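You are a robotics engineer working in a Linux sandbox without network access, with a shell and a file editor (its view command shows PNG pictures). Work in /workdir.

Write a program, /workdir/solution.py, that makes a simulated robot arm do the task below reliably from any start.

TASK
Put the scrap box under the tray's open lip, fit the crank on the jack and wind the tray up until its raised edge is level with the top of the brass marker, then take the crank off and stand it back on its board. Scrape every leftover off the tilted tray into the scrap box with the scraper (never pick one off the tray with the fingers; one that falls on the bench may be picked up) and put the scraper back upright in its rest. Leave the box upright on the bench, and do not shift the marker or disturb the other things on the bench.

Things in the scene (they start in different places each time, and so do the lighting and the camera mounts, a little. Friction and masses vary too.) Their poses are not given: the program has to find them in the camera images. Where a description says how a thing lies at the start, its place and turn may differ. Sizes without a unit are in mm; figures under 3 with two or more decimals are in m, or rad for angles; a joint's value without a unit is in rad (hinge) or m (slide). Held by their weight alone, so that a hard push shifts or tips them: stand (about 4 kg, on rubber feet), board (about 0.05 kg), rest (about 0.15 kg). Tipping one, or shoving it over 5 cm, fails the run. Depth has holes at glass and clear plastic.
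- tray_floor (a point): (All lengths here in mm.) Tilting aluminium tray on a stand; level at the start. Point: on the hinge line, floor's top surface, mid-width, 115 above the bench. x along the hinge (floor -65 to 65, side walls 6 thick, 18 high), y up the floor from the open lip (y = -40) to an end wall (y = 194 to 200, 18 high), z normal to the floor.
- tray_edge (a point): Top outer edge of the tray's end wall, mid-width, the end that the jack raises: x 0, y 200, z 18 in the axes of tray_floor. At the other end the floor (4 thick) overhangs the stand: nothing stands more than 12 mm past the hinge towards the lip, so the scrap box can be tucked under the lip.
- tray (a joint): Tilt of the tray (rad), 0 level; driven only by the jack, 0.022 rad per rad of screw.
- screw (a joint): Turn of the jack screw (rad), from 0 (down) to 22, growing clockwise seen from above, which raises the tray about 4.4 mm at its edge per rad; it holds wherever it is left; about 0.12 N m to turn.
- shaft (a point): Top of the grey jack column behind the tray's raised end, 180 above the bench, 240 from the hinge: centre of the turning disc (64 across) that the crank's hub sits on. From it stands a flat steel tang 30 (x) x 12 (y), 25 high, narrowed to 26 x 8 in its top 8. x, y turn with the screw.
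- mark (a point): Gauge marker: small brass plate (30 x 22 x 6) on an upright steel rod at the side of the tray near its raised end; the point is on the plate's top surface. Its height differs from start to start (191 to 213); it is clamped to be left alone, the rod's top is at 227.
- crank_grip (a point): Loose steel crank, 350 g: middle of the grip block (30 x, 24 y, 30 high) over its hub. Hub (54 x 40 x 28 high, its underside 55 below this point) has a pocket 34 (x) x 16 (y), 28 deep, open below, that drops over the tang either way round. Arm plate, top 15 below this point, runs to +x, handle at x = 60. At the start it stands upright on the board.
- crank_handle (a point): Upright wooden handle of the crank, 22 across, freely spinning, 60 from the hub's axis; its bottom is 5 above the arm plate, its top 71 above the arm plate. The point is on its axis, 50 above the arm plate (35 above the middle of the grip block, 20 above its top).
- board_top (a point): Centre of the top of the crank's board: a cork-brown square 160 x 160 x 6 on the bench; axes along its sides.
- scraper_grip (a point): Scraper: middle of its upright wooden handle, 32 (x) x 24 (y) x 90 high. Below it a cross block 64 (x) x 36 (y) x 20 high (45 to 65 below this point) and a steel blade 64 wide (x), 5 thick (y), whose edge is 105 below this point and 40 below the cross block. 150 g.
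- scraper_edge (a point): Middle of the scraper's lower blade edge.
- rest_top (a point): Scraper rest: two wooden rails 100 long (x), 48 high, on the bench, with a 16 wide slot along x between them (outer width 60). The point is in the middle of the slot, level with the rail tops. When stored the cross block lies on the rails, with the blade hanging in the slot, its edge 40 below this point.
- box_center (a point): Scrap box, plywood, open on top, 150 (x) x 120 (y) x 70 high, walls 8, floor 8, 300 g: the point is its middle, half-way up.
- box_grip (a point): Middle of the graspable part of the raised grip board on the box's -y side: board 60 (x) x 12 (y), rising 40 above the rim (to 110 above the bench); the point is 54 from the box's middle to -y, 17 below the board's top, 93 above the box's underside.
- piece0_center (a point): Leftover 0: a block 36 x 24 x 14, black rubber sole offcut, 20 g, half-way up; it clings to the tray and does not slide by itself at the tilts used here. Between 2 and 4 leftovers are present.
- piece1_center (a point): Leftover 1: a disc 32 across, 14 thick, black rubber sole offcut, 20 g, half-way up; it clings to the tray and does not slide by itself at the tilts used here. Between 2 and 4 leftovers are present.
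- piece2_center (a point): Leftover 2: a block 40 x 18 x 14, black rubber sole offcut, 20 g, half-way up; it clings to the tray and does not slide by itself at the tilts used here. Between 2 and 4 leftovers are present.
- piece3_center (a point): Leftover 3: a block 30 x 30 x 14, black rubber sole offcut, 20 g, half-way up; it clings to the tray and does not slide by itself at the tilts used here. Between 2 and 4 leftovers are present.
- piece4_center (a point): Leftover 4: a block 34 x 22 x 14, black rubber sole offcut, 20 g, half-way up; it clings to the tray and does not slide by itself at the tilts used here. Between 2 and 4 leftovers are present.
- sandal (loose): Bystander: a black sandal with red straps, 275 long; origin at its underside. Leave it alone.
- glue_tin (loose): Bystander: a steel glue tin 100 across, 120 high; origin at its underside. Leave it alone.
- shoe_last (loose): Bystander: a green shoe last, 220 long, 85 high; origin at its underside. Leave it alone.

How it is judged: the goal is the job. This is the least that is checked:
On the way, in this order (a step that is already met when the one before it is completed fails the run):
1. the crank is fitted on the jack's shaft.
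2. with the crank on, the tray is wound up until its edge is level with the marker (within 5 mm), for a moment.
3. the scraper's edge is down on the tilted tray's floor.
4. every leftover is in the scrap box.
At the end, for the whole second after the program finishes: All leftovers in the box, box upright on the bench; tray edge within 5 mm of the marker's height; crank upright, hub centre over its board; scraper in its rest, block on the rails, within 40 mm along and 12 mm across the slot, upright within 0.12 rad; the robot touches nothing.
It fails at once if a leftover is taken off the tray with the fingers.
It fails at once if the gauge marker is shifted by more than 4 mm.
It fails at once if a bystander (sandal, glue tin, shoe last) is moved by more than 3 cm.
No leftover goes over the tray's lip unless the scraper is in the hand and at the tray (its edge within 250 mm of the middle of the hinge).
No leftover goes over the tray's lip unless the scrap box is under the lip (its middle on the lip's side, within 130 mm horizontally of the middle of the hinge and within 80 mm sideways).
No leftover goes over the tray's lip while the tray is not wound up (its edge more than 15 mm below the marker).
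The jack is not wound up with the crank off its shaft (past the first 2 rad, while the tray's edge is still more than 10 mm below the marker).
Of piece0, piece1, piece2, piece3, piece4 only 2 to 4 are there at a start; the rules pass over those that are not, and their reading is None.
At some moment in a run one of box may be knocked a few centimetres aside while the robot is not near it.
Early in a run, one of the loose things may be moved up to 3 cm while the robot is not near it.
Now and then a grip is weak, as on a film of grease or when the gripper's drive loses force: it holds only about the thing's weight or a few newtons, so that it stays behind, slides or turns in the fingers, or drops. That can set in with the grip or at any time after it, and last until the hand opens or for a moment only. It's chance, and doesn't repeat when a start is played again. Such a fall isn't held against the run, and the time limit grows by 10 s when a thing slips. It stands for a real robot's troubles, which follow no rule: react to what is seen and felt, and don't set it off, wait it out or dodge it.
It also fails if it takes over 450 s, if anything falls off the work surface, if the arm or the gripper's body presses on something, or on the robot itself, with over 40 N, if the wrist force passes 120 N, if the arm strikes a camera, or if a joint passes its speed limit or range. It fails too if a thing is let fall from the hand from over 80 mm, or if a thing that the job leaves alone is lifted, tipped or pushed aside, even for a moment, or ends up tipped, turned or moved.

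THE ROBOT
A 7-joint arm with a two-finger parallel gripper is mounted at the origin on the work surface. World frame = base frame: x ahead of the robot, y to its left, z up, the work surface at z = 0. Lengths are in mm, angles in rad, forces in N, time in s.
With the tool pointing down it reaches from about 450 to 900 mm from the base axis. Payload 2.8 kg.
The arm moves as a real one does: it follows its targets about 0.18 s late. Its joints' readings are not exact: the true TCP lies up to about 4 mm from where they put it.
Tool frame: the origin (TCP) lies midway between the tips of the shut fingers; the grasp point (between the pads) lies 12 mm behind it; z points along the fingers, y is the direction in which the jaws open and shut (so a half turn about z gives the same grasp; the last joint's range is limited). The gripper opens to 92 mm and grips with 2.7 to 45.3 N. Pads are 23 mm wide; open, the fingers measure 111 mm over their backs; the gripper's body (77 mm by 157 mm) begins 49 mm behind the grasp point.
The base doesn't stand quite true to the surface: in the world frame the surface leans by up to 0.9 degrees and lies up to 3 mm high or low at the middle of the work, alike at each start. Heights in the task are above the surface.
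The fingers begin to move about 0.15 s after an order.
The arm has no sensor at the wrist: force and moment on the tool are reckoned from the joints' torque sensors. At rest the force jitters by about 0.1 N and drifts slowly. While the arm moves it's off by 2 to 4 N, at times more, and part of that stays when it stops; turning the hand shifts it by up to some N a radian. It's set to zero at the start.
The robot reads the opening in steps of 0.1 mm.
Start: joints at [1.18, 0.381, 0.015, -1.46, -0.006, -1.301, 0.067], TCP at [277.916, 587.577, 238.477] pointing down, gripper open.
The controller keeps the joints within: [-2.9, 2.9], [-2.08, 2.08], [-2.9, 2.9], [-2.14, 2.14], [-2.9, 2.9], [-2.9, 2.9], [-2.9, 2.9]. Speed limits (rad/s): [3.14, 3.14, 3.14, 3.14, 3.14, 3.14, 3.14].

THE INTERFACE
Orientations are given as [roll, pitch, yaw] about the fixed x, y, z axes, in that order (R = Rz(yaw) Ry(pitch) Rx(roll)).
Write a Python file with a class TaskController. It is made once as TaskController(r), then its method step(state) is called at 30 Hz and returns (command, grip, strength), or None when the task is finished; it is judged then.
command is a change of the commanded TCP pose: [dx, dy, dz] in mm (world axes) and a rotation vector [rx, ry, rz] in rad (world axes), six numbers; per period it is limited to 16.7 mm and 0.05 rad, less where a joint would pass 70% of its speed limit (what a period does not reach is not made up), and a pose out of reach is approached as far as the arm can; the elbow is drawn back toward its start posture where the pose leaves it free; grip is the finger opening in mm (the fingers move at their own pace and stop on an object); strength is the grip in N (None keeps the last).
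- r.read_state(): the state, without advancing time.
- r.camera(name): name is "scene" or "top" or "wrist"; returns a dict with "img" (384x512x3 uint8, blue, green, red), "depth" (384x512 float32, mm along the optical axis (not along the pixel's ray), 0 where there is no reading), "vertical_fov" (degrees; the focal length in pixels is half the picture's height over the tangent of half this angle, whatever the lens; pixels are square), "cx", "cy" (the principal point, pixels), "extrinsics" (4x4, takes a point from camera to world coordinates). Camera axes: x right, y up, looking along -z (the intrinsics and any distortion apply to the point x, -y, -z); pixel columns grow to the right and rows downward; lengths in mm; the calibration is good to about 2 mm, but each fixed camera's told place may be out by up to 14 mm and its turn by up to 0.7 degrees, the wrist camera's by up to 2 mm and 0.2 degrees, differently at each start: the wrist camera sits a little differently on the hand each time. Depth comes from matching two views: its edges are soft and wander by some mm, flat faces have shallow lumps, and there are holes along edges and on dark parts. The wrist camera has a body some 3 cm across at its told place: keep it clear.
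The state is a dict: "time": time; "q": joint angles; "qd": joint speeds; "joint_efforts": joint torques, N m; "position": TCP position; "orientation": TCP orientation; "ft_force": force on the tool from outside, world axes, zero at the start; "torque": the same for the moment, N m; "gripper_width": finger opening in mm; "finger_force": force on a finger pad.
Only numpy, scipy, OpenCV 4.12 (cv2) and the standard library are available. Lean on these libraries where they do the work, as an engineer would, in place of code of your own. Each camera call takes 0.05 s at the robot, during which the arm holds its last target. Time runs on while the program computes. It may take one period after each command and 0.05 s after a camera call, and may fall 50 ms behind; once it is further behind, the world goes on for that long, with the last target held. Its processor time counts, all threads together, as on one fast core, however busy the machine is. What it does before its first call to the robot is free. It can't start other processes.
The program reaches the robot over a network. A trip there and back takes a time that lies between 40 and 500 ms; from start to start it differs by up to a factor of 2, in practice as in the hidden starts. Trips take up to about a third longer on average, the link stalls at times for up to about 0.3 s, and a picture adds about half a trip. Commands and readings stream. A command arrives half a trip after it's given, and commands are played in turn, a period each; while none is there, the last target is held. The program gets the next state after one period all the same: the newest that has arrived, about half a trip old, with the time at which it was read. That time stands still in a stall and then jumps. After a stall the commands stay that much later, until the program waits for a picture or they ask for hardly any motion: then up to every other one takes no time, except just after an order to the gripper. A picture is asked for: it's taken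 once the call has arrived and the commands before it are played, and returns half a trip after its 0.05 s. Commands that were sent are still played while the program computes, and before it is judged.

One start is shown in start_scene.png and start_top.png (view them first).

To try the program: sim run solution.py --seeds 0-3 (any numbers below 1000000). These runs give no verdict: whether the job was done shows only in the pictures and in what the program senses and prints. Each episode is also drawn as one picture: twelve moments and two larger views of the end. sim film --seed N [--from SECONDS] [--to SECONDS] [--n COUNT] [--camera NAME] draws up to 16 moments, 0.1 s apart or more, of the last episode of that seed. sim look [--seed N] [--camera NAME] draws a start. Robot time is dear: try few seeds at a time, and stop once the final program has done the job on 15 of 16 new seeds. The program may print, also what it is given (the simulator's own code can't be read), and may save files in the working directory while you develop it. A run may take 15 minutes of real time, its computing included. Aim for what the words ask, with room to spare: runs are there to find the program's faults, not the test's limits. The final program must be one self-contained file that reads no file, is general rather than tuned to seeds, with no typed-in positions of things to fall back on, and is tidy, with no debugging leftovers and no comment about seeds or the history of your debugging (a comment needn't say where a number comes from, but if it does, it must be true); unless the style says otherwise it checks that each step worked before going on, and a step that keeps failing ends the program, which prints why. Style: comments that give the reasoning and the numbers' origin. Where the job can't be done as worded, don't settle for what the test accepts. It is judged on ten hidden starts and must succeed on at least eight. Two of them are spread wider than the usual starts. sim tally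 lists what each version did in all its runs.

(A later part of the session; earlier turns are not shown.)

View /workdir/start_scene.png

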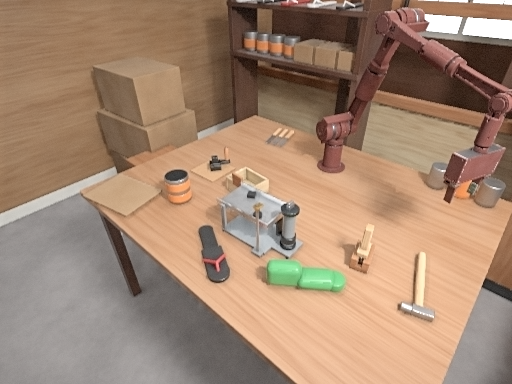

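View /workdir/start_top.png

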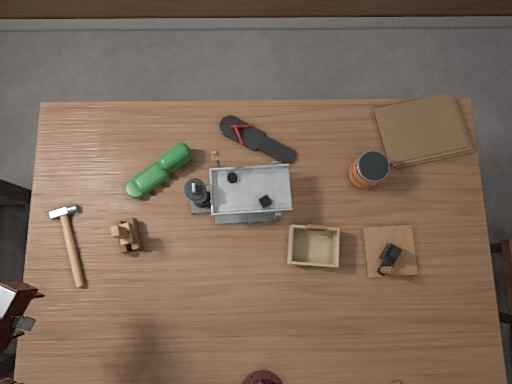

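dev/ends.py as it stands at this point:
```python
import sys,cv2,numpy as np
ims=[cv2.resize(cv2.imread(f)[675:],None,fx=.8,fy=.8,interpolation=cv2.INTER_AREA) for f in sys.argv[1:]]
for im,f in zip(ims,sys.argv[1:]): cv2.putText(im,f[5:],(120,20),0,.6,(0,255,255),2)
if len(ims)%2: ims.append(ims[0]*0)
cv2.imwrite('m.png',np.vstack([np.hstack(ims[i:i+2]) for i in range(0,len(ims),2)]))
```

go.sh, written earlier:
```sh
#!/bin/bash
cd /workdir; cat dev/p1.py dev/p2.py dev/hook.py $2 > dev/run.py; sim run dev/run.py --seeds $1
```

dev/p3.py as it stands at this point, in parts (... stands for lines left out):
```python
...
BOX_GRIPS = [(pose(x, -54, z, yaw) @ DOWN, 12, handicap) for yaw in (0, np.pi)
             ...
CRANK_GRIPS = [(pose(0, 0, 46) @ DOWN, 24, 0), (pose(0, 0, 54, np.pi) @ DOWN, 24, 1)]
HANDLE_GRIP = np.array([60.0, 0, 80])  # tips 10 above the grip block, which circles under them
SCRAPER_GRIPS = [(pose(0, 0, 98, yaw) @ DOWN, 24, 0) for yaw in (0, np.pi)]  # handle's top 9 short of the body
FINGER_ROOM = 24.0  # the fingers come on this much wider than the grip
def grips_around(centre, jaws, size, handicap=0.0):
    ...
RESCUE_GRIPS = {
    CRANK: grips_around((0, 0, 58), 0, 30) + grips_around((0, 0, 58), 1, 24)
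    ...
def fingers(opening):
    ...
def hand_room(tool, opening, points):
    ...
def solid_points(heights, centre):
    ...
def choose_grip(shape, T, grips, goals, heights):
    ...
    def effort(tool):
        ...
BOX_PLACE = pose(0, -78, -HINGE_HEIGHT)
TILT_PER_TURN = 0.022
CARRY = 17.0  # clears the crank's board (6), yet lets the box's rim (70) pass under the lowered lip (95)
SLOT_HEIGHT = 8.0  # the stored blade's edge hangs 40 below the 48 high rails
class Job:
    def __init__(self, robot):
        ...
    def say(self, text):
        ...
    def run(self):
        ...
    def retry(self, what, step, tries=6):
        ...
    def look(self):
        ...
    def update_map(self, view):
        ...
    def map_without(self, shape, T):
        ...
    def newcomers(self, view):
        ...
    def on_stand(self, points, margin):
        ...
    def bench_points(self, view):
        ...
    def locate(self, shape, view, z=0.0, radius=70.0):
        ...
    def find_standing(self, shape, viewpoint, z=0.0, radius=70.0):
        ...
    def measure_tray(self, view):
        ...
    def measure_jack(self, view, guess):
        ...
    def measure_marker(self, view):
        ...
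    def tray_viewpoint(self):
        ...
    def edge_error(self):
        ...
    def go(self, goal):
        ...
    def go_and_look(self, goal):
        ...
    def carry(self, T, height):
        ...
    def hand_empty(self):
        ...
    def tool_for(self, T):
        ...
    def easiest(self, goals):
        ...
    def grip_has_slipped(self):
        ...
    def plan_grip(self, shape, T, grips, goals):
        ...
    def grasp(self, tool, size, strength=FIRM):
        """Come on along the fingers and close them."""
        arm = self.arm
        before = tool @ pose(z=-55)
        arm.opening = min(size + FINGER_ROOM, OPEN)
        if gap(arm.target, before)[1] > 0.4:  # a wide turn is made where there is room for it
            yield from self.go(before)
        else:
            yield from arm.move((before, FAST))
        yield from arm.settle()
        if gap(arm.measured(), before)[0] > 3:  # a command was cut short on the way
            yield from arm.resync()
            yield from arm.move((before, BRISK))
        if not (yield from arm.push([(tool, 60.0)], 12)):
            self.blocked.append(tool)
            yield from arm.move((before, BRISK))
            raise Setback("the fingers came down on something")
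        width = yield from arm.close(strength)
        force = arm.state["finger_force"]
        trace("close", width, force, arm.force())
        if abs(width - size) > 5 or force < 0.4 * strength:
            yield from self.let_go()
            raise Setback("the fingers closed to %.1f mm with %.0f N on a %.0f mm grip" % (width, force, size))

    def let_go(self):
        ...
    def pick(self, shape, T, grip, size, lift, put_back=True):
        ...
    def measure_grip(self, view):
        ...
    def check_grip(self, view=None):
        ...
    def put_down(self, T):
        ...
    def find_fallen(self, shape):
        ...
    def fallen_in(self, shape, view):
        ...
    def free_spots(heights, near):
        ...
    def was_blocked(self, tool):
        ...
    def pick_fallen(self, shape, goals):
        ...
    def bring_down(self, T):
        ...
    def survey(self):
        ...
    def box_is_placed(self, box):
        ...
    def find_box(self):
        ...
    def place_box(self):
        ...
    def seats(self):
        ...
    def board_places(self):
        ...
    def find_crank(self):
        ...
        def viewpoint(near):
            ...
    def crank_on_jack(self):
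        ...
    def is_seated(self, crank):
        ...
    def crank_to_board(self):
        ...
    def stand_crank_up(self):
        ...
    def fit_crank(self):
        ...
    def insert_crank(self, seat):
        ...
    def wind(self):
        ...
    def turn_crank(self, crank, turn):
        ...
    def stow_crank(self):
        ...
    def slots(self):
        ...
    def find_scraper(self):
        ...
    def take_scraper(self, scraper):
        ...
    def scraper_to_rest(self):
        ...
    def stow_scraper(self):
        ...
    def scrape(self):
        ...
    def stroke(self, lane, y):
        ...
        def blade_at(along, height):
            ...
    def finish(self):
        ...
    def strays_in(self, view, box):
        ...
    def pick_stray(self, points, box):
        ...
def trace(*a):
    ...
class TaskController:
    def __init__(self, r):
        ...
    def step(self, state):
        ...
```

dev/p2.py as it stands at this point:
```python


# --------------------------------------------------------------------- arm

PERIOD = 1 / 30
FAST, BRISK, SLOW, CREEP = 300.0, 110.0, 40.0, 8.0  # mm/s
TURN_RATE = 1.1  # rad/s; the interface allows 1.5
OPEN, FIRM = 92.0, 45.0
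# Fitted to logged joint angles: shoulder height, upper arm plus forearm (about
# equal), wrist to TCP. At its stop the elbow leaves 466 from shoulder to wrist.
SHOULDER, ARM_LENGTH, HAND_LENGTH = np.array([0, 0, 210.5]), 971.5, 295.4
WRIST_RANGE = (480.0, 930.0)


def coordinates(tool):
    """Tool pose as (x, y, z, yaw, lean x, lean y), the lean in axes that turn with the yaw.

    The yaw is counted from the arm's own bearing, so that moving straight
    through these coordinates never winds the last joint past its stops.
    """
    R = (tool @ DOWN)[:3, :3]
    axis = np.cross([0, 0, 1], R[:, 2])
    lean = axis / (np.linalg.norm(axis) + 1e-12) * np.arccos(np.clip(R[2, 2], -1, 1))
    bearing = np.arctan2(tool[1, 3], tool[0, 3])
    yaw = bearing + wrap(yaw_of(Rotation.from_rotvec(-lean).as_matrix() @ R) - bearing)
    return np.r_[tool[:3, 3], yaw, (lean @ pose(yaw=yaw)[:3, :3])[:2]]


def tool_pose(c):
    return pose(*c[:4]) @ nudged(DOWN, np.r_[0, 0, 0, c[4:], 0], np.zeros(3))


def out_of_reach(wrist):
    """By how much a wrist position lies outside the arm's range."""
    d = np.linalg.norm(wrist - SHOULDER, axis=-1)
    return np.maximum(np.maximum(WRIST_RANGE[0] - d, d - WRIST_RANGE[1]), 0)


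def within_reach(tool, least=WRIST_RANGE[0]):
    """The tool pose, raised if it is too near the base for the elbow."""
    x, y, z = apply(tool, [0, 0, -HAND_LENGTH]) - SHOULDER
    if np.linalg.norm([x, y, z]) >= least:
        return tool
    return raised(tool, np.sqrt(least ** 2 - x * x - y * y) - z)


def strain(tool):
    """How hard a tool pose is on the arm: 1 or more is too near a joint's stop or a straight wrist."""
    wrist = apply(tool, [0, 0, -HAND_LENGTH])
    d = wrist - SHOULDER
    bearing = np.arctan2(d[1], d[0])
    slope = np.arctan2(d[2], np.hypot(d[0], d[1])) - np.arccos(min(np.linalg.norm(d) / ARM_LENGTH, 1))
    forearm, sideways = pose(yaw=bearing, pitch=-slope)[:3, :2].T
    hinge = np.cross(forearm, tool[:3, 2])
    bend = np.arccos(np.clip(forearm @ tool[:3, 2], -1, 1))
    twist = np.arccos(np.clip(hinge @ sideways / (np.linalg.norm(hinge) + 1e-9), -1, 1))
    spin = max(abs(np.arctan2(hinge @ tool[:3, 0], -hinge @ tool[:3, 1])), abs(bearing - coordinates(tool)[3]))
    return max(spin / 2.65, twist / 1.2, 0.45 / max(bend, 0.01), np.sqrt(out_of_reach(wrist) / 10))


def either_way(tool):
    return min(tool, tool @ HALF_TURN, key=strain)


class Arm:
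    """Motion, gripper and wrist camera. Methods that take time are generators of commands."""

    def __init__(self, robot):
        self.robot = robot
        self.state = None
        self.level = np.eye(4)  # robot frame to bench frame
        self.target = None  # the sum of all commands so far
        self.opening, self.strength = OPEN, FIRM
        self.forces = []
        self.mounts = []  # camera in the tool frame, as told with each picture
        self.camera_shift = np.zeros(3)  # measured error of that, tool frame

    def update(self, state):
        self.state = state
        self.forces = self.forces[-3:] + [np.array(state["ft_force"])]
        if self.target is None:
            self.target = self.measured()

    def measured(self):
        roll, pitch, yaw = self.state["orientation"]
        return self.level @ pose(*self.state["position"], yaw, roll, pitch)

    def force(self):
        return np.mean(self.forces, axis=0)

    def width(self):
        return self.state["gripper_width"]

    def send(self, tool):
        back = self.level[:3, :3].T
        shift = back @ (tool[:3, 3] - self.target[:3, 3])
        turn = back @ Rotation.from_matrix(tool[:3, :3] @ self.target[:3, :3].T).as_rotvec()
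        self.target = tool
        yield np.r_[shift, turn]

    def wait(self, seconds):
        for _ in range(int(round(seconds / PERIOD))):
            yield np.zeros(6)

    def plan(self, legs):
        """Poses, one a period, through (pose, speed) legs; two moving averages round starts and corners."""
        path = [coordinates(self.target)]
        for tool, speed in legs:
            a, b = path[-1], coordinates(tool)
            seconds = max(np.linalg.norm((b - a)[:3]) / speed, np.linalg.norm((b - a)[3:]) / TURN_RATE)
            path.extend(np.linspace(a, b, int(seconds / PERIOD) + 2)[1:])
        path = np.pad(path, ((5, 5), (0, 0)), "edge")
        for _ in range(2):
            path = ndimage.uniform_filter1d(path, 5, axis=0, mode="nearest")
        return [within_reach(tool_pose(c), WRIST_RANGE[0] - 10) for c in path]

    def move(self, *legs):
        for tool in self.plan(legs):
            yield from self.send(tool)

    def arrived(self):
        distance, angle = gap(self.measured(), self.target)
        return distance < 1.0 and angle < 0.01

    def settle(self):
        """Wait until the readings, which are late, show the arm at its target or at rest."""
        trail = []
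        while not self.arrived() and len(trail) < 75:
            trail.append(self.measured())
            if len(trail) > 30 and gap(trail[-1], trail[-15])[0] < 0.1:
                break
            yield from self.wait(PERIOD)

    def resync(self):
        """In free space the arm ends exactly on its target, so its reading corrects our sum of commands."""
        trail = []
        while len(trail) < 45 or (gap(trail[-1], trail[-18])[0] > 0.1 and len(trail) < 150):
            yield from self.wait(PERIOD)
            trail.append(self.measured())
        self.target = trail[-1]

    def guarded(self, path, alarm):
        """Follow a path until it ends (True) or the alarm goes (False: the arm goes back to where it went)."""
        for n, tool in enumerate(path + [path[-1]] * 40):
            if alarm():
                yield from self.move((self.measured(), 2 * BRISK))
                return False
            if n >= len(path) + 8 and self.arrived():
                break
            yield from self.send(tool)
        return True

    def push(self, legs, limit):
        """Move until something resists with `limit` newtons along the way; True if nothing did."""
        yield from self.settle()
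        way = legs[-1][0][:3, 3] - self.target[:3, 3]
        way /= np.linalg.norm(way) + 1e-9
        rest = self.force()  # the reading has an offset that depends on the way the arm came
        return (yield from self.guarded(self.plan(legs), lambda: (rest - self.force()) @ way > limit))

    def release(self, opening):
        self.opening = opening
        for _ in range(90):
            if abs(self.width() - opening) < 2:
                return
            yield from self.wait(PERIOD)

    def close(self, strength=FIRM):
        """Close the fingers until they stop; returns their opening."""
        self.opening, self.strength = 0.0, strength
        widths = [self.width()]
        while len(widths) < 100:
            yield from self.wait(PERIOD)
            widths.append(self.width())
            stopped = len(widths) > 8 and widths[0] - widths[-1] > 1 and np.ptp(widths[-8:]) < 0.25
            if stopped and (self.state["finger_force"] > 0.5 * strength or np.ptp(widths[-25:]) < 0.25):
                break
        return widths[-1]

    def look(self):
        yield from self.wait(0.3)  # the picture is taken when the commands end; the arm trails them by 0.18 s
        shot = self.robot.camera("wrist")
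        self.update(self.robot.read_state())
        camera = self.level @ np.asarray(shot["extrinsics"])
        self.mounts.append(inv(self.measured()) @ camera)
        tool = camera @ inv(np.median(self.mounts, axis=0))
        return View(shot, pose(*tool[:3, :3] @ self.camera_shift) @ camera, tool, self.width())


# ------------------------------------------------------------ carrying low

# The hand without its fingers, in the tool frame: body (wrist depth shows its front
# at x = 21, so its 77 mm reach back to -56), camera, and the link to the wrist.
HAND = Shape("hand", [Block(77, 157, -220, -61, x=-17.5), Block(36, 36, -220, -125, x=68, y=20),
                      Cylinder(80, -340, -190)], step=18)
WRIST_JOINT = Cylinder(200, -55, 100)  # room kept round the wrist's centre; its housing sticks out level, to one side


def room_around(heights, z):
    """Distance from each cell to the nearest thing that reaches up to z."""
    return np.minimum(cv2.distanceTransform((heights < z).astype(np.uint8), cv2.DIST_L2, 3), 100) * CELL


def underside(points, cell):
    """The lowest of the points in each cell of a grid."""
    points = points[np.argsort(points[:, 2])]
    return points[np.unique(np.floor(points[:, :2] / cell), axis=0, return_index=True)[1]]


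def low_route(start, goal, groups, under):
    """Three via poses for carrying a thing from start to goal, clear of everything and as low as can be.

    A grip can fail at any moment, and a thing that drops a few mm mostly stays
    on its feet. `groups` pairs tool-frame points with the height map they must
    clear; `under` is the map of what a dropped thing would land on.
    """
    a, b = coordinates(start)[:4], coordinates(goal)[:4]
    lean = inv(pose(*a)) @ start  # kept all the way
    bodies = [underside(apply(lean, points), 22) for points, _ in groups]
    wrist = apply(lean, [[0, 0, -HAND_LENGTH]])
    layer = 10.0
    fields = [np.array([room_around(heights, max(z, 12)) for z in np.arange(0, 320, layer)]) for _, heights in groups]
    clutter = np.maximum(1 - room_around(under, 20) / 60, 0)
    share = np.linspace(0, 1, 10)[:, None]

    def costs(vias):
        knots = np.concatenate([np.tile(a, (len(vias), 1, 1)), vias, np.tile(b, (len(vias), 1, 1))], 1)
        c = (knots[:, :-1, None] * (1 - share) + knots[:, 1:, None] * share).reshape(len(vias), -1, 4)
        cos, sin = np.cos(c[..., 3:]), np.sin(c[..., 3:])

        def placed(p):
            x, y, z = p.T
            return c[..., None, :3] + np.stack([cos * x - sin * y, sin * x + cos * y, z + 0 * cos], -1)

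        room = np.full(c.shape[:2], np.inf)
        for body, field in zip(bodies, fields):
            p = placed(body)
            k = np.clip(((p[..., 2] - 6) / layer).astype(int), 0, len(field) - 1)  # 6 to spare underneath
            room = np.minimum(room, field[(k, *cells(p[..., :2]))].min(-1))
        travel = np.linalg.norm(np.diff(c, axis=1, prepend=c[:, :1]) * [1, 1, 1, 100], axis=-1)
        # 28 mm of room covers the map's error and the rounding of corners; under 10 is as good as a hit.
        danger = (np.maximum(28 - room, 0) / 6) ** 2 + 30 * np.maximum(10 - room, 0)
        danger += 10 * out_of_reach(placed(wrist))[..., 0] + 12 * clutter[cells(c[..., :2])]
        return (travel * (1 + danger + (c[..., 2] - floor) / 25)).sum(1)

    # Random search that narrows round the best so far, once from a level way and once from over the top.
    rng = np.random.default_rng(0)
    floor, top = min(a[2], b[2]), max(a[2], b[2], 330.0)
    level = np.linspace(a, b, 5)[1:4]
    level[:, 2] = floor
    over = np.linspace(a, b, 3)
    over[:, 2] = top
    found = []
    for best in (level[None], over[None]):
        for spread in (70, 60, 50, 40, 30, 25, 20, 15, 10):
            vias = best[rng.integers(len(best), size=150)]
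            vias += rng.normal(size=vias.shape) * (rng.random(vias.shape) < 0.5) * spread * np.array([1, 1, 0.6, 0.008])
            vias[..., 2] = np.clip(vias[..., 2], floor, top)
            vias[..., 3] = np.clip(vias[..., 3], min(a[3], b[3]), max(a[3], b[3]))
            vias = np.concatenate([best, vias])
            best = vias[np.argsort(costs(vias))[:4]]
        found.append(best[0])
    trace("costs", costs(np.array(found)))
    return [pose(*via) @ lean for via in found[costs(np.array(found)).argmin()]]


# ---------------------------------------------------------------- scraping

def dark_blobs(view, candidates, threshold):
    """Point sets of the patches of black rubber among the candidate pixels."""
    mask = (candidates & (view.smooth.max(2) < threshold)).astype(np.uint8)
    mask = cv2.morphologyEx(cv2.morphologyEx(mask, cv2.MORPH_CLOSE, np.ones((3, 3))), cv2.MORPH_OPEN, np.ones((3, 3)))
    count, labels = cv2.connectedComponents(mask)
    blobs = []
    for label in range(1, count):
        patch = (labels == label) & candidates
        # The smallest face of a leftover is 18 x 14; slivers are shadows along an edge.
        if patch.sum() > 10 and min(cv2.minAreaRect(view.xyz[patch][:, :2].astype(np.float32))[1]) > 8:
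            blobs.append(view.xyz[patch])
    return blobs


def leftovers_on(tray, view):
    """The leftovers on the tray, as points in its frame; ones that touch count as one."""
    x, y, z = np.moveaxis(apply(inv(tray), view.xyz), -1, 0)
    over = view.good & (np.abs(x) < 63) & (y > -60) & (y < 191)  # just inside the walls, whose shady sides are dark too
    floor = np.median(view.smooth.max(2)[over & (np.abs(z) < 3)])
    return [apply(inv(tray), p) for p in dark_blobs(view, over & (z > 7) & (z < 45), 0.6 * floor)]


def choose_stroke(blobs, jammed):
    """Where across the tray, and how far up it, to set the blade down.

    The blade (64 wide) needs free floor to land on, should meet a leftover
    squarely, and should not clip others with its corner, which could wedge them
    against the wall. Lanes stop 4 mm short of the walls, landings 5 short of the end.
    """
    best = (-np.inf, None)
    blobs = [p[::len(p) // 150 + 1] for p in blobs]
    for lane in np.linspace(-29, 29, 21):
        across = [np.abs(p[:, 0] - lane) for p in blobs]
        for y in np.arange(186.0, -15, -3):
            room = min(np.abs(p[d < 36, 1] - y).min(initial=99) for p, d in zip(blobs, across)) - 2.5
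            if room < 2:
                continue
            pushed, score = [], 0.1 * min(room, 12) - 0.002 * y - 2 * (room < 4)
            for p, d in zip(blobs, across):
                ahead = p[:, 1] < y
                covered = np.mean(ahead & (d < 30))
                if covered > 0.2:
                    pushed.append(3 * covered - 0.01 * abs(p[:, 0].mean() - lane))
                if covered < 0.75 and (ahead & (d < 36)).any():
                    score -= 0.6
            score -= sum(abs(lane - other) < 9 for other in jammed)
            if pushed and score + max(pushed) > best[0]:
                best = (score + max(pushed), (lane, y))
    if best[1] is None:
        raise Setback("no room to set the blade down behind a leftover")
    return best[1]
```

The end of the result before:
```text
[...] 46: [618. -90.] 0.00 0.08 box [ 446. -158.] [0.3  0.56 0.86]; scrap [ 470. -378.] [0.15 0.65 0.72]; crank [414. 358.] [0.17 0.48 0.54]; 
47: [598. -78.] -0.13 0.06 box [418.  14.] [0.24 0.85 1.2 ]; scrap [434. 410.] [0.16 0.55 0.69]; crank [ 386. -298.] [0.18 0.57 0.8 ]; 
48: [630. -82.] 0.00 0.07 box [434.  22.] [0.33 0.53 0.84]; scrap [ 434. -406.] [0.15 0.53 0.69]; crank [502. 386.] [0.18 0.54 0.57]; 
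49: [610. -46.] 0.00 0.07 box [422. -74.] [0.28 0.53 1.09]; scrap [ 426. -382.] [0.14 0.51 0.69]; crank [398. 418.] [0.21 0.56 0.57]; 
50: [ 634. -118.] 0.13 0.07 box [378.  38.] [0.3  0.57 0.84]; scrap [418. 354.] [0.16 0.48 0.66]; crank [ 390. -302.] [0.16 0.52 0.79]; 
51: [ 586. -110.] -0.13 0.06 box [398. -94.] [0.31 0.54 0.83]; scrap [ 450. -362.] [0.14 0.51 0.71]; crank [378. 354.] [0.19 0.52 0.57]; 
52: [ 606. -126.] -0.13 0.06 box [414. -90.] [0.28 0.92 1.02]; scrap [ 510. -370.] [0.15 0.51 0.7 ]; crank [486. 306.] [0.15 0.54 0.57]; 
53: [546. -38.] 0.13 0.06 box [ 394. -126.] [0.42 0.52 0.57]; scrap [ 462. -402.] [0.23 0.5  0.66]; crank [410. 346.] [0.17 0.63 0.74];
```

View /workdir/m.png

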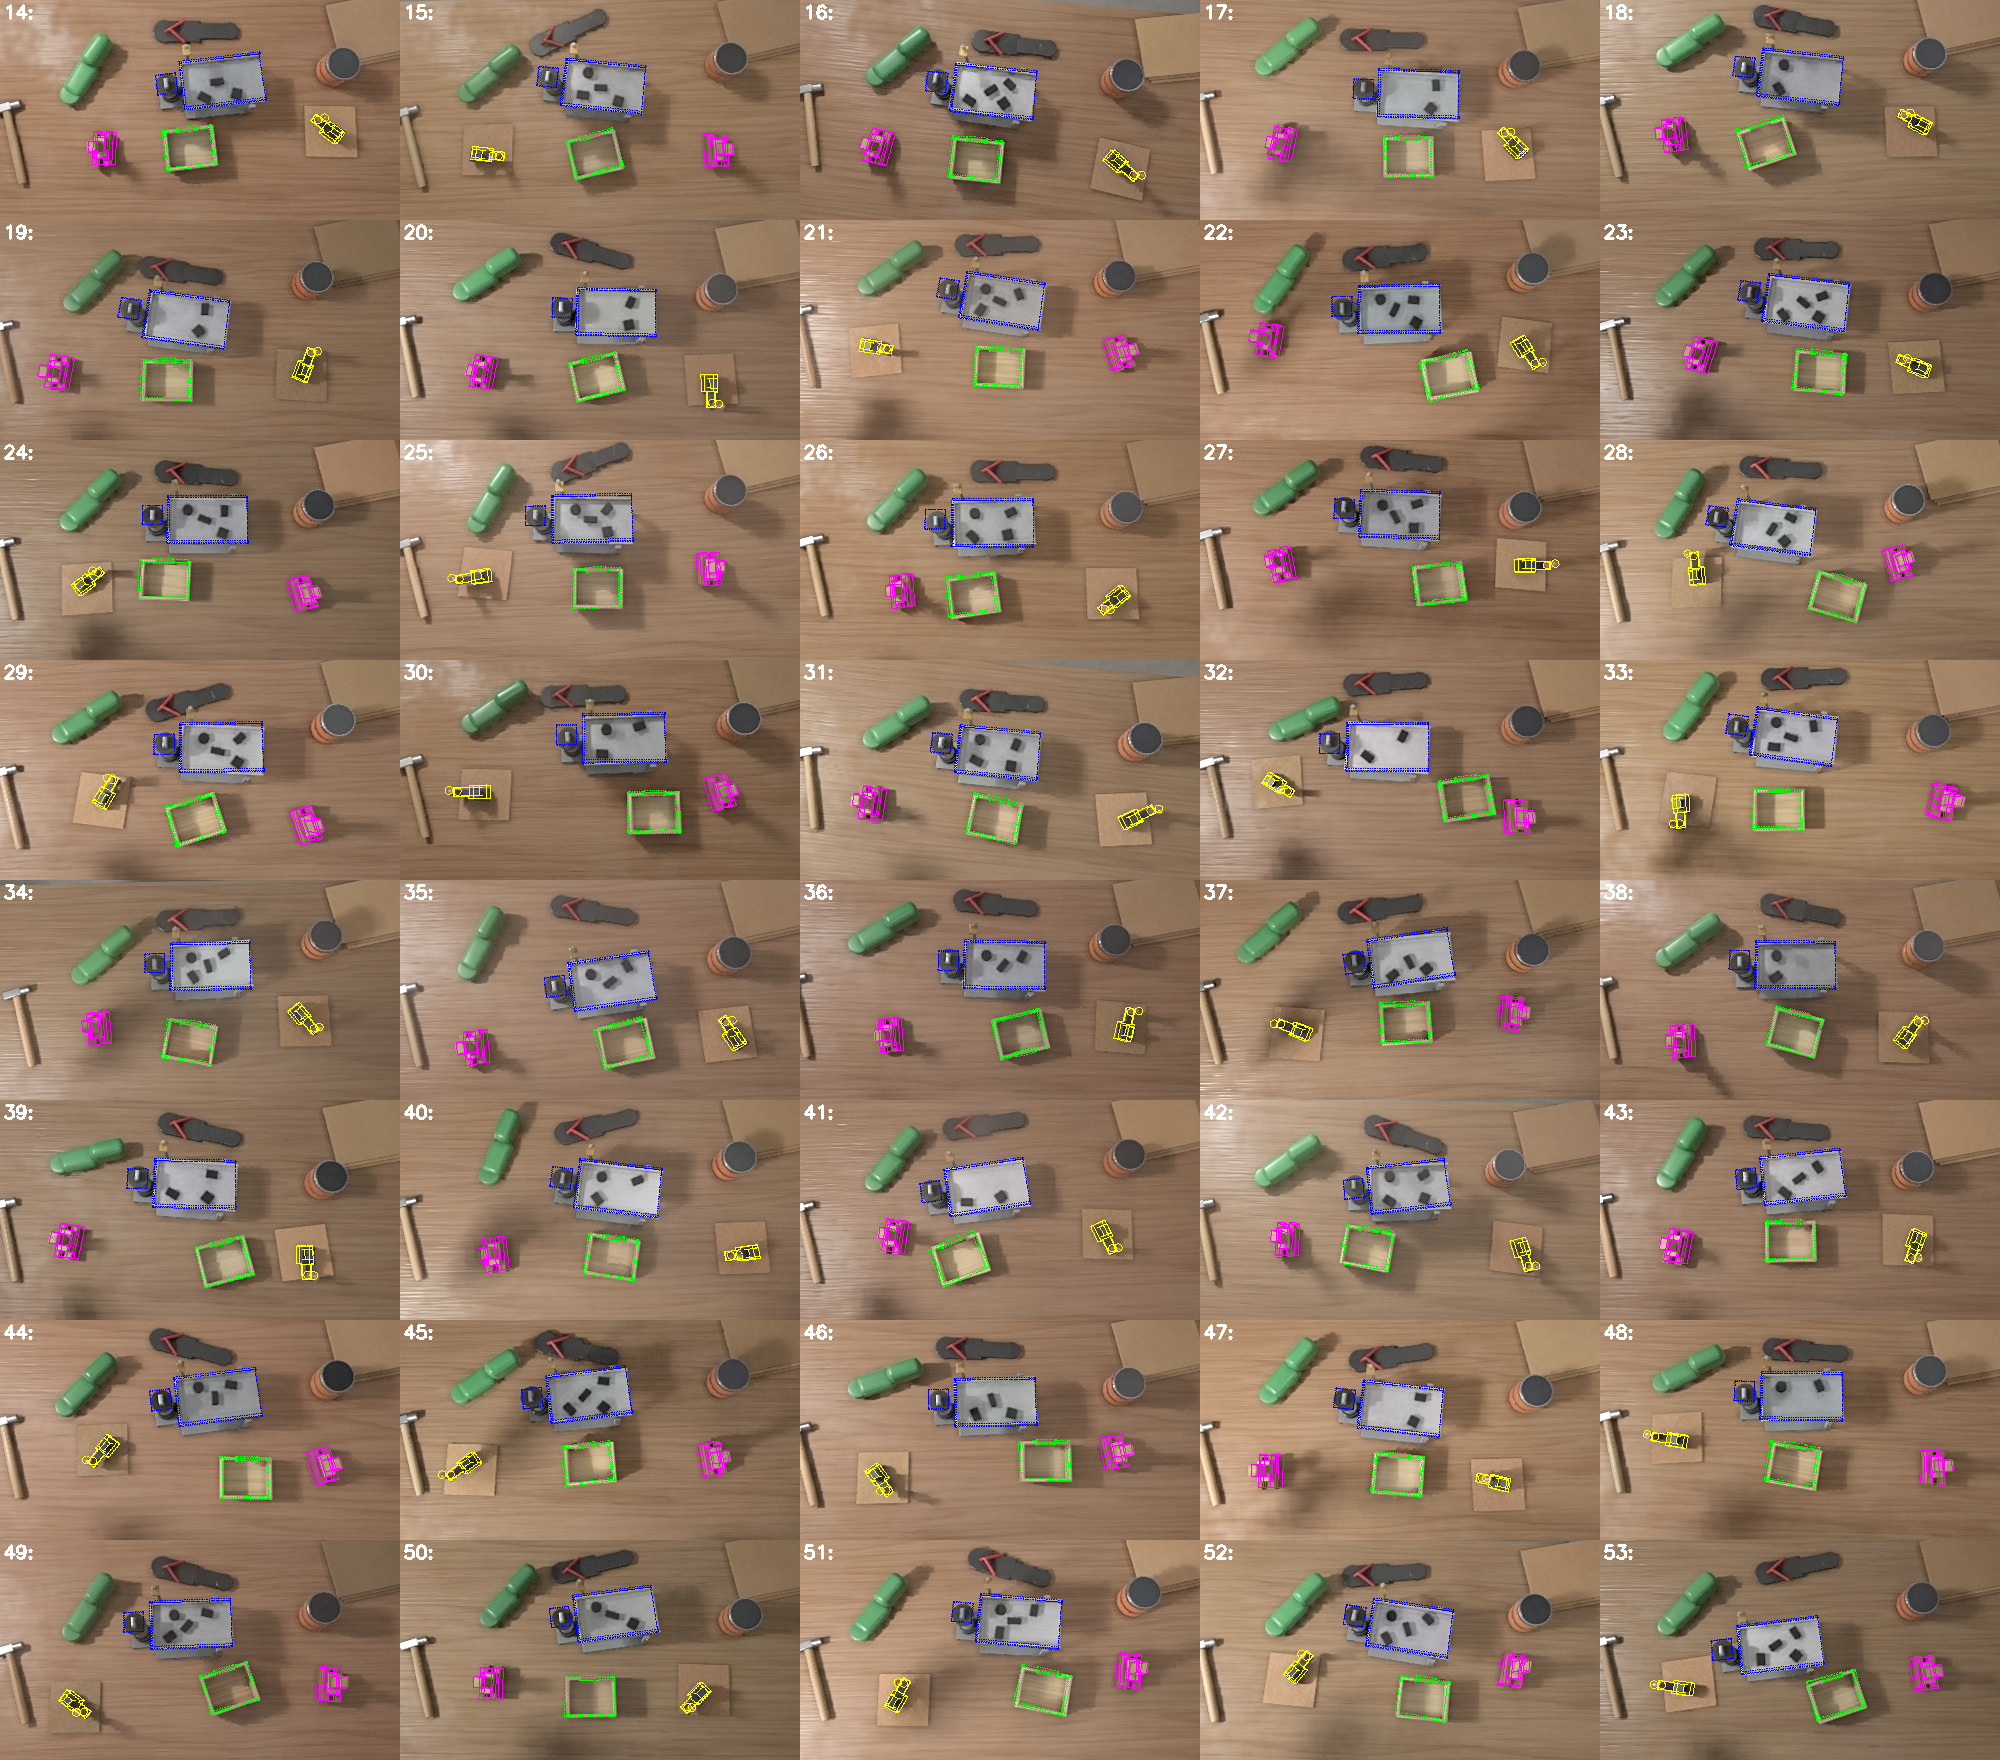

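```bash
cd /workdir; rm data/*_[0-9]*.pkl; sed -i 's/force < 0.4 \* strength/force < 0.7 * strength/' dev/p3.py; sed -i 's/> 0.5 \* strength/> 0.7 * strength/' dev/p2.py; dev/go.sh 32,53,52,42
```

```text
seed 32: ran (196.95 s, 9.18 s of it while the program computed)
  peaks (forces smoothed over 0.04 s; joint_speed as a share of its limit): {'wrist_N': 10.34, 'joint_speed': 0.4}
  printed:
    data ed2654eb
     15.5 s  2 leftovers on the tray
     15.5 s  done: survey the bench
     40.2 s  setback while trying to put the box under the lip: the box is not square under the lip
     57.1 s  done: put the box under the lip
     70.7 s  setback while trying to fit the crank: the crank slipped as it was lifted
     93.2 s  done: fit the crank
     94.5 s  the tray's edge is -73.1 mm from the marker (206.4)
    119.2 s  the tray's edge is +0.3 mm from the marker (206.3)
    119.2 s  done: wind the tray up
    138.2 s  done: put the crank back
    180.8 s  done: scrape the tray
    192.7 s  done: put the scraper back
    195.2 s  done: check tray, box and bench
    195.2 s  the job is done
seed 53: ran (249.13 s, 9.46 s of it while the program computed)
  peaks (forces smoothed over 0.04 s; joint_speed as a share of its limit): {'wrist_N': 9.04, 'joint_speed': 0.43}
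  printed:
    data e31430c4
     16.7 s  4 leftovers on the tray
     16.7 s  done: survey the bench
     32.2 s  setback while trying to put the box under the lip: the fingers closed to 12.0 mm with 10 N on a 12 mm grip
     47.8 s  setback while trying to put the box under the lip: the fingers closed to 0.5 mm with 0 N on a 12 mm grip
     65.2 s  setback while trying to put the box under the lip: the fingers closed to 11.9 mm with 19 N on a 12 mm grip
     91.9 s  done: put the box under the lip
    114.5 s  done: fit the crank
    116.1 s  the tray's edge is -60.0 mm from the marker (193.2)
    138.7 s  the tray's edge is -0.3 mm from the marker (193.4)
    138.7 s  done: wind the tray up
    148.4 s  setback while trying to put the crank back: the fingers closed to 24.0 mm with 14 N on a 24 mm grip
    171.2 s  done: put the crank back
    231.5 s  done: scrape the tray
    244.6 s  done: put the scraper back
    247.4 s  done: check tray, box and bench
    247.4 s  the job is done
seed 52: ran (212.21 s, 9.11 s of it while the program computed)
  peaks (forces smoothed over 0.04 s; joint_speed as a share of its limit): {'wrist_N': 15.53, 'joint_speed': 0.43}
  printed:
    data ebc82cd6
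     17.4 s  4 leftovers on the tray
     17.4 s  done: survey the bench
     45.9 s  setback while trying to put the box under the lip: the box is not square under the lip
     54.7 s  setback while trying to put the box under the lip: the fingers closed to 12.0 mm with 7 N on a 12 mm grip
     74.5 s  done: put the box under the lip
     99.2 s  done: fit the crank
    100.8 s  the tray's edge is -70.1 mm from the marker (203.6)
    125.2 s  the tray's edge is +0.0 mm from the marker (203.6)
    125.2 s  done: wind the tray up
    147.6 s  done: put the crank back
    195.1 s  done: scrape the tray
    208.0 s  done: put the scraper back
    210.4 s  done: check tray, box and bench
    210.4 s  the job is done
seed 42: ran (215.18 s, 10.68 s of it while the program computed)
  peaks (forces smoothed over 0.04 s; joint_speed as a share of its limit): {'wrist_N': 13.6, 'joint_speed': 0.42}
  printed:
    data 48fe5b0e
     16.7 s  4 leftovers on the tray
     16.7 s  done: survey the bench
     48.8 s  done: put the box under the lip
     75.9 s  done: fit the crank
     77.4 s  the tray's edge is -60.1 mm from the marker (194.5)
     99.4 s  the tray's edge is -0.2 mm from the marker (194.5)
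     99.4 s  done: wind the tray up
    121.0 s  done: put the crank back
    196.6 s  done: scrape the tray
    209.5 s  done: put the scraper back
    213.4 s  done: check tray, box and bench
    213.4 s  the job is done
seed 32 drawn, picture: /workdir/pics/film_102_32.png
seed 42 drawn, picture: /workdir/pics/film_102_42.png
seed 52 drawn, picture: /workdir/pics/film_102_52.png
seed 53 drawn, picture: /workdir/pics/film_102_53.png
4 run
```

```bash
cd /workdir; cat > dev/weak.py <<'E'
import pickle,sys,numpy as np
for n in sys.argv[1:]:
    L=pickle.load(open('data/%s.pkl'%n,'rb'))['log']; m=(L[:,12]==0)&(L[:,11]>0)
    d=np.diff(np.r_[0,m,0].astype(int)); print(n)
    for a,b in zip(np.where(d==1)[0],np.where(d==-1)[0]):
        f=L[a+3:b,11]; 
        if len(f): w=f<.8*f.max(); print('  %.1f-%.1f w%.1f f %.0f..%.0f'%(L[a,0],L[b-1,0],L[a+3,10],f.min(),f.max()),('weak %.1f-%.1f'%(L[a+3:b][w,0][0],L[a+3:b][w,0][-1])) if w.any() else '')
E
python3 dev/weak.py ed2654eb e31430c4 ebc82cd6 48fe5b0e; grep -B3 -A4 "slipped" data/ed2654eb.txt | cut -c1-170; for f in ed2654eb e31430c4 ebc82cd6 48fe5b0e; do echo $f; grep -E "route|choose|resync|insert|land" data/$f.txt | cut -c1-220; done; python3 dev/ends.py pics/film_102_*.png
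```

View /workdir/m.png

```text
ed2654eb
  27.5-37.2 w11.8 f 45..45 
  45.9-54.1 w11.8 f 45..45 
  64.3-69.3 w23.8 f 42..45 
  79.6-90.3 w23.8 f 45..45 
  98.1-116.4 w21.5 f 25..25 
  126.3-135.3 w23.8 f 45..45 
  147.7-189.8 w23.9 f 45..45 
e31430c4
  29.7-30.7 w11.8 f 10..45 weak 29.9-30.7
  62.9-63.7 w11.8 f 19..45 weak 63.1-63.7
  78.2-88.3 w11.8 f 45..45 
  99.7-111.1 w23.8 f 45..45 
  120.2-135.5 w21.5 f 25..25 
  146.1-146.8 w23.9 f 14..45 weak 146.3-146.8
  156.8-167.7 w23.8 f 45..45 
  181.5-241.4 w24.6 f 43..45 
ebc82cd6
  30.7-42.5 w11.8 f 45..45 
  52.0-53.0 w11.8 f 7..45 weak 52.2-53.0
  60.8-71.0 w11.8 f 45..45 
  83.4-95.8 w23.9 f 45..45 
  105.0-121.8 w21.5 f 25..25 
  133.0-144.1 w23.8 f 45..45 
  158.3-204.7 w24.5 f 43..45 
48fe5b0e
  30.2-44.0 w59.8 f 45..45 
  57.6-72.6 w23.8 f 45..45 
  81.5-96.2 w21.5 f 25..25 
  106.8-117.8 w23.8 f 45..45 
  132.6-206.2 w23.9 f 45..45 
 60.4   #13 choose crank 2.00 <0.0 0.0 54.0 | 3.142 0.000 3.142> 24 <599.7 216.7 179.9 | 0.000 0.000 3.070>
 64.5   #13 close 23.75 41.92 [-1.42 -0.58  0.11]
 66.1   #14 grip crank <-8.9 0.0 -4.2 | -0.000 0.116 -0.000> 1.00
 70.7 ** setback while trying to fit the crank: the crank slipped as it was lifted
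 73.4   #15 onjack  <-2.0 -0.3 -11.0 | -0.045 0.022 0.003> 0.00
 73.4   #15 jack  <600.3 215.8 180.3 | 0.000 0.000 -0.120> 0.94
 76.0   #16 locate crank <499.8 418.3 5.8 | 0.000 0.000 -2.126> 0.95
 76.0   #16 choose crank 2.00 <0.0 0.0 54.0 | 3.142 0.000 3.142> 24 <600.3 215.8 180.3 | 0.000 0.000 3.021>
ed2654eb
 21.1   #5 choose box 0.81 <0.0 -54.0 82.0 | 3.142 0.000 0.000> 12 <582.0 -102.7 -0.3 | 0.000 0.000 -0.067>
 29.4   #6 route [([ 500.4, -171.7,   98.2,    1.7]), ([ 518.1, -174.9,   98.2,    1.4]), ([ 537.3, -197.6,   98.2,    0.9]), ([ 543.2, -199.6,   98.2,    0.6]), ([ 576.4, -186.5,   98.7,   -0.1])]
 41.7   #9 choose box 0.44 <0.0 -54.0 82.0 | 3.142 0.000 0.000> 12 <582.0 -102.7 -0.3 | 0.000 0.000 -0.067>
 47.6   #10 route [([ 573.4, -146.8,   98.1,   -0.1]), ([ 572.7, -241.5,   98.1,   -0.1]), ([ 575. , -218.6,   98.1,   -0.1]), ([ 579.3, -190.2,   98.1,   -0.1]), ([ 576.4, -186.5,   99.2,   -0.1])]
 60.4   #13 choose crank 2.00 <0.0 0.0 54.0 | 3.142 0.000 3.142> 24 <599.7 216.7 179.9 | 0.000 0.000 3.070>
 60.4   #13 choose crank 2.00 <0.0 0.0 54.0 | 3.142 0.000 3.142> 24 <599.7 216.7 179.9 | 0.000 0.000 3.070>
 76.0   #16 choose crank 2.00 <0.0 0.0 54.0 | 3.142 0.000 3.142> 24 <600.3 215.8 180.3 | 0.000 0.000 3.021>
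 76.0   #16 choose crank 2.00 <0.0 0.0 54.0 | 3.142 0.000 3.142> 24 <600.3 215.8 180.3 | 0.000 0.000 3.021>
 81.3   #17 route [([499.8, 418.3,  76.8,   1. ]), ([549.4, 324.2, 220.5,   0.2]), ([558.7, 297.8, 250.4,   0. ]), ([592.1, 246.2, 271. ,  -0. ]), ([600.3, 215.8, 279.3,  -0.1])]
 90.3   #18 insert -0.43 [-2.01  2.06 -1.73]
120.6   #22 choose crank 0.88 <0.0 0.0 46.0 | 3.142 0.000 0.000> 24 <502.0 418.0 5.7 | 0.000 0.000 -0.540>
128.6   #23 route [([599. , 214.7, 270.7,  -1.8]), ([525.9, 250.6, 243.1,  -1.8]), ([488.2, 308.1,  71. ,  -1.5]), ([502.7, 349.4,  67.4,  -0.8]), ([502. , 418. ,  67.4,  -0.5])]
144.0   #27 choose scraper 0.44 <0.0 0.0 98.0 | 3.142 0.000 0.000> 24 <396.8 -337.6 6.5 | 0.000 0.000 0.067>
159.4   #29 land 29.00 69.00 -1.74 [-2.   -4.41  6.7 ]
172.6   #30 land -29.00 171.00 -1.51 [-3.11 -3.88  5.38]
e31430c4
 22.6   #5 choose box 0.85 <0.0 -54.0 82.0 | 3.142 0.000 0.000> 12 <558.2 -104.6 -0.2 | 0.000 0.000 0.118>
 38.3   #7 choose box 0.85 <0.0 -54.0 82.0 | 3.142 0.000 0.000> 12 <558.0 -104.5 -0.3 | 0.000 0.000 0.118>
 55.7   #10 choose box 0.91 <0.0 -54.0 82.0 | 3.142 0.000 0.000> 12 <557.9 -104.5 -0.1 | 0.000 0.000 0.117>
 71.1   #12 choose box 0.91 <0.0 -54.0 82.0 | 3.142 0.000 0.000> 12 <558.2 -104.5 -0.2 | 0.000 0.000 0.118>
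 80.1   #13 route [([ 438.3, -156.7,   98.5,    1.9]), ([ 458.6, -174.9,   98.5,    1.5]), ([ 501.6, -198.6,   98.5,    1. ]), ([ 520.6, -204.5,   98.5,    0.7]), ([ 568.1, -187.9,   99.6,    0.1])]
 95.4   #16 choose crank 0.40 <0.0 0.0 46.0 | 3.142 0.000 0.000> 24 <517.6 212.9 179.6 | 0.000 0.000 0.110>
 95.4   #16 choose crank 0.40 <0.0 0.0 46.0 | 3.142 0.000 0.000> 24 <517.6 212.9 179.6 | 0.000 0.000 0.110>
101.7   #17 route [([418.3, 359.8,  68.4,   1.4]), ([423.6, 298.1, 165.1,   1.1]), ([445.8, 277.4, 215.6,   0.7]), ([478.5, 251. , 258. ,   0.3]), ([517.6, 212.9, 270.6,   0.1])]
111.2   #18 insert -0.02 [ 2.69  0.34 -0.68]
140.4   #22 choose crank 0.76 <0.0 0.0 46.0 | 3.142 0.000 0.000> 24 <434.0 350.0 5.4 | 0.000 0.000 1.436>
151.4   #23 choose crank 0.76 <0.0 0.0 46.0 | 3.142 0.000 0.000> 24 <434.0 350.0 5.4 | 0.000 0.000 1.436>
159.2   #24 route [([518. , 211.7, 270.6,  -1.5]), ([487.4, 323.3, 251.6,  -1.1]), ([482.3, 358.2,  68.4,  -0.1]), ([423.9, 301.2,  68.4,  -0.1]), ([434. , 350. ,  68.4,   1.4])]
177.3   #28 choose scraper 0.38 <0.0 0.0 98.0 | 3.142 0.000 0.000> 24 <467.2 -394.5 6.4 | 0.000 0.000 0.047>
194.0   #30 land 29.00 129.00 -2.22 [ 3.52 -1.89  8.21]
208.7   #31 land -29.00 72.00 -1.64 [ 4.3  -1.68  8.8 ]
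222.1   #32 land -29.00 168.00 -1.54 [ 3.85 -3.91  9.  ]
ebc82cd6
 23.6   #5 choose box 0.60 <0.0 -54.0 82.0 | 3.142 0.000 0.000> 12 <583.7 -190.3 -0.3 | 0.000 0.000 -0.157>
 32.6   #6 route [([461.2, -81.2,  98.8,   1.5]), ([ 415.3, -166.8,   98.8,    1.3]), ([ 406.3, -247.8,   98.8,    1.5]), ([ 519.5, -267.1,  130.4,   -0.1]), ([ 570.6, -273.2,   98.8,   -0.2])]
 47.6   #9 choose box 0.42 <0.0 -54.0 82.0 | 3.142 0.000 0.000> 12 <583.7 -190.3 -0.3 | 0.000 0.000 -0.157>
 56.4   #10 choose box 0.42 <0.0 -54.0 82.0 | 3.142 0.000 0.000> 12 <583.7 -190.3 -0.3 | 0.000 0.000 -0.157>
 62.7   #11 route [([ 574.4, -233.3,   98.2,   -0.2]), ([ 604.2, -316.3,  113.4,   -0.2]), ([ 599.4, -295.8,  108.3,   -0.2]), ([ 576.4, -271.3,  108.4,   -0.2]), ([ 570.6, -273.2,   99.2,   -0.2])]
 78.1   #14 choose crank 0.38 <0.0 0.0 46.0 | 3.142 0.000 0.000> 24 <631.7 125.9 180.2 | 0.000 0.000 -0.162>
 78.1   #14 choose crank 0.38 <0.0 0.0 46.0 | 3.142 0.000 0.000> 24 <631.7 125.9 180.2 | 0.000 0.000 -0.162>
 85.5   #15 route [([478.6, 318.8,  69.1,  -0.7]), ([552.9, 240.6,  69.1,  -0.2]), ([565.8, 246.4,  76.4,  -0.2]), ([605.2, 202.5, 234.7,  -0.2]), ([631.7, 125.9, 271.4,  -0.2])]
 95.9   #16 insert -0.14 [-0.66  1.18 -2.9 ]
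126.8   #20 choose crank 0.74 <0.0 0.0 46.0 | 3.142 0.000 0.000> 24 <462.0 338.0 6.1 | 0.000 0.000 -0.679>
135.5   #21 route [([631. , 126.3, 271.3,   2. ]), ([497.7, 154.8, 184.5,   1.8]), ([472.7, 192. ,  68.5,   1.1]), ([448.8, 286. ,  68.5,   0.5]), ([462. , 338. ,  68.5,  -0.7])]
153.7   #25 choose scraper 0.39 <0.0 0.0 98.0 | 3.142 0.000 3.142> 24 <498.0 -357.4 6.6 | 0.000 0.000 2.899>
170.7   #27 land 20.30 171.00 -1.62 [-0.39 -3.07  7.22]
186.3   #28 land -29.00 180.00 -1.25 [-0.93 -3.26  7.42]
48fe5b0e
 24.6   #6 choose box 3.59 <-0.0 -50.9 82.4 | 3.142 0.262 -1.571> 60 <622.3 -204.0 0.1 | 0.000 0.000 0.046>
 32.1   #7 route [([410. ,  66.6, 100.9,  -0.2]), ([405.4,  62.1,  99.6,  -0.2]), ([ 449. , -196.1,   99.6,   -0.7]), ([ 526.6, -298.9,   99.6,   -1. ]), ([ 626. , -284.8,   99.6,   -1.5])]
 53.2   #10 choose crank 0.76 <0.0 0.0 46.0 | 3.142 0.000 0.000> 24 <604.4 114.9 181.4 | 0.000 0.000 0.048>
 53.2   #10 choose crank 0.76 <0.0 0.0 46.0 | 3.142 0.000 0.000> 24 <604.4 114.9 181.4 | 0.000 0.000 0.048>
 59.5   #11 route [([ 440.6, -406.5,   68.4,   -2.9]), ([ 485.7, -282.5,   68.4,   -1.2]), ([ 455.3, -220.7,   76.5,   -1.2]), ([ 391.9, -198.9,  109.1,   -0.5]), ([604.4, 114.9, 271.9,   0. ])]
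 72.6   #12 insert -0.01 [ 0.25 -1.86  4.53]
101.0   #16 choose crank 0.68 <0.0 0.0 46.0 | 3.142 0.000 0.000> 24 <442.0 -394.0 5.4 | 0.000 0.000 -1.282>
109.2   #17 route [([604.7, 114.3, 272.1,  -1.5]), ([437.1, 112.1, 167.9,  -1.5]), ([ 445.6, -109. ,   76.3,   -1.5]), ([ 433.6, -223.3,   67.1,   -1.5]), ([ 442. , -394. ,   67.1,   -2.1])]
128.4   #21 choose scraper 0.42 <0.0 0.0 98.0 | 3.142 0.000 0.000> 24 <452.1 339.7 9.5 | 0.000 0.000 0.074>
145.6   #23 land -29.00 69.00 -0.60 [ 1.73 -2.21  2.59]
158.5   #24 land 29.00 69.00 -1.00 [ 0.36 -2.96  7.38]
172.0   #25 land 29.00 168.00 -0.84 [ 0.42 -1.98  8.27]
187.1   #26 land -29.00 177.00 -0.42 [ 1.82 -3.27  8.59]
```

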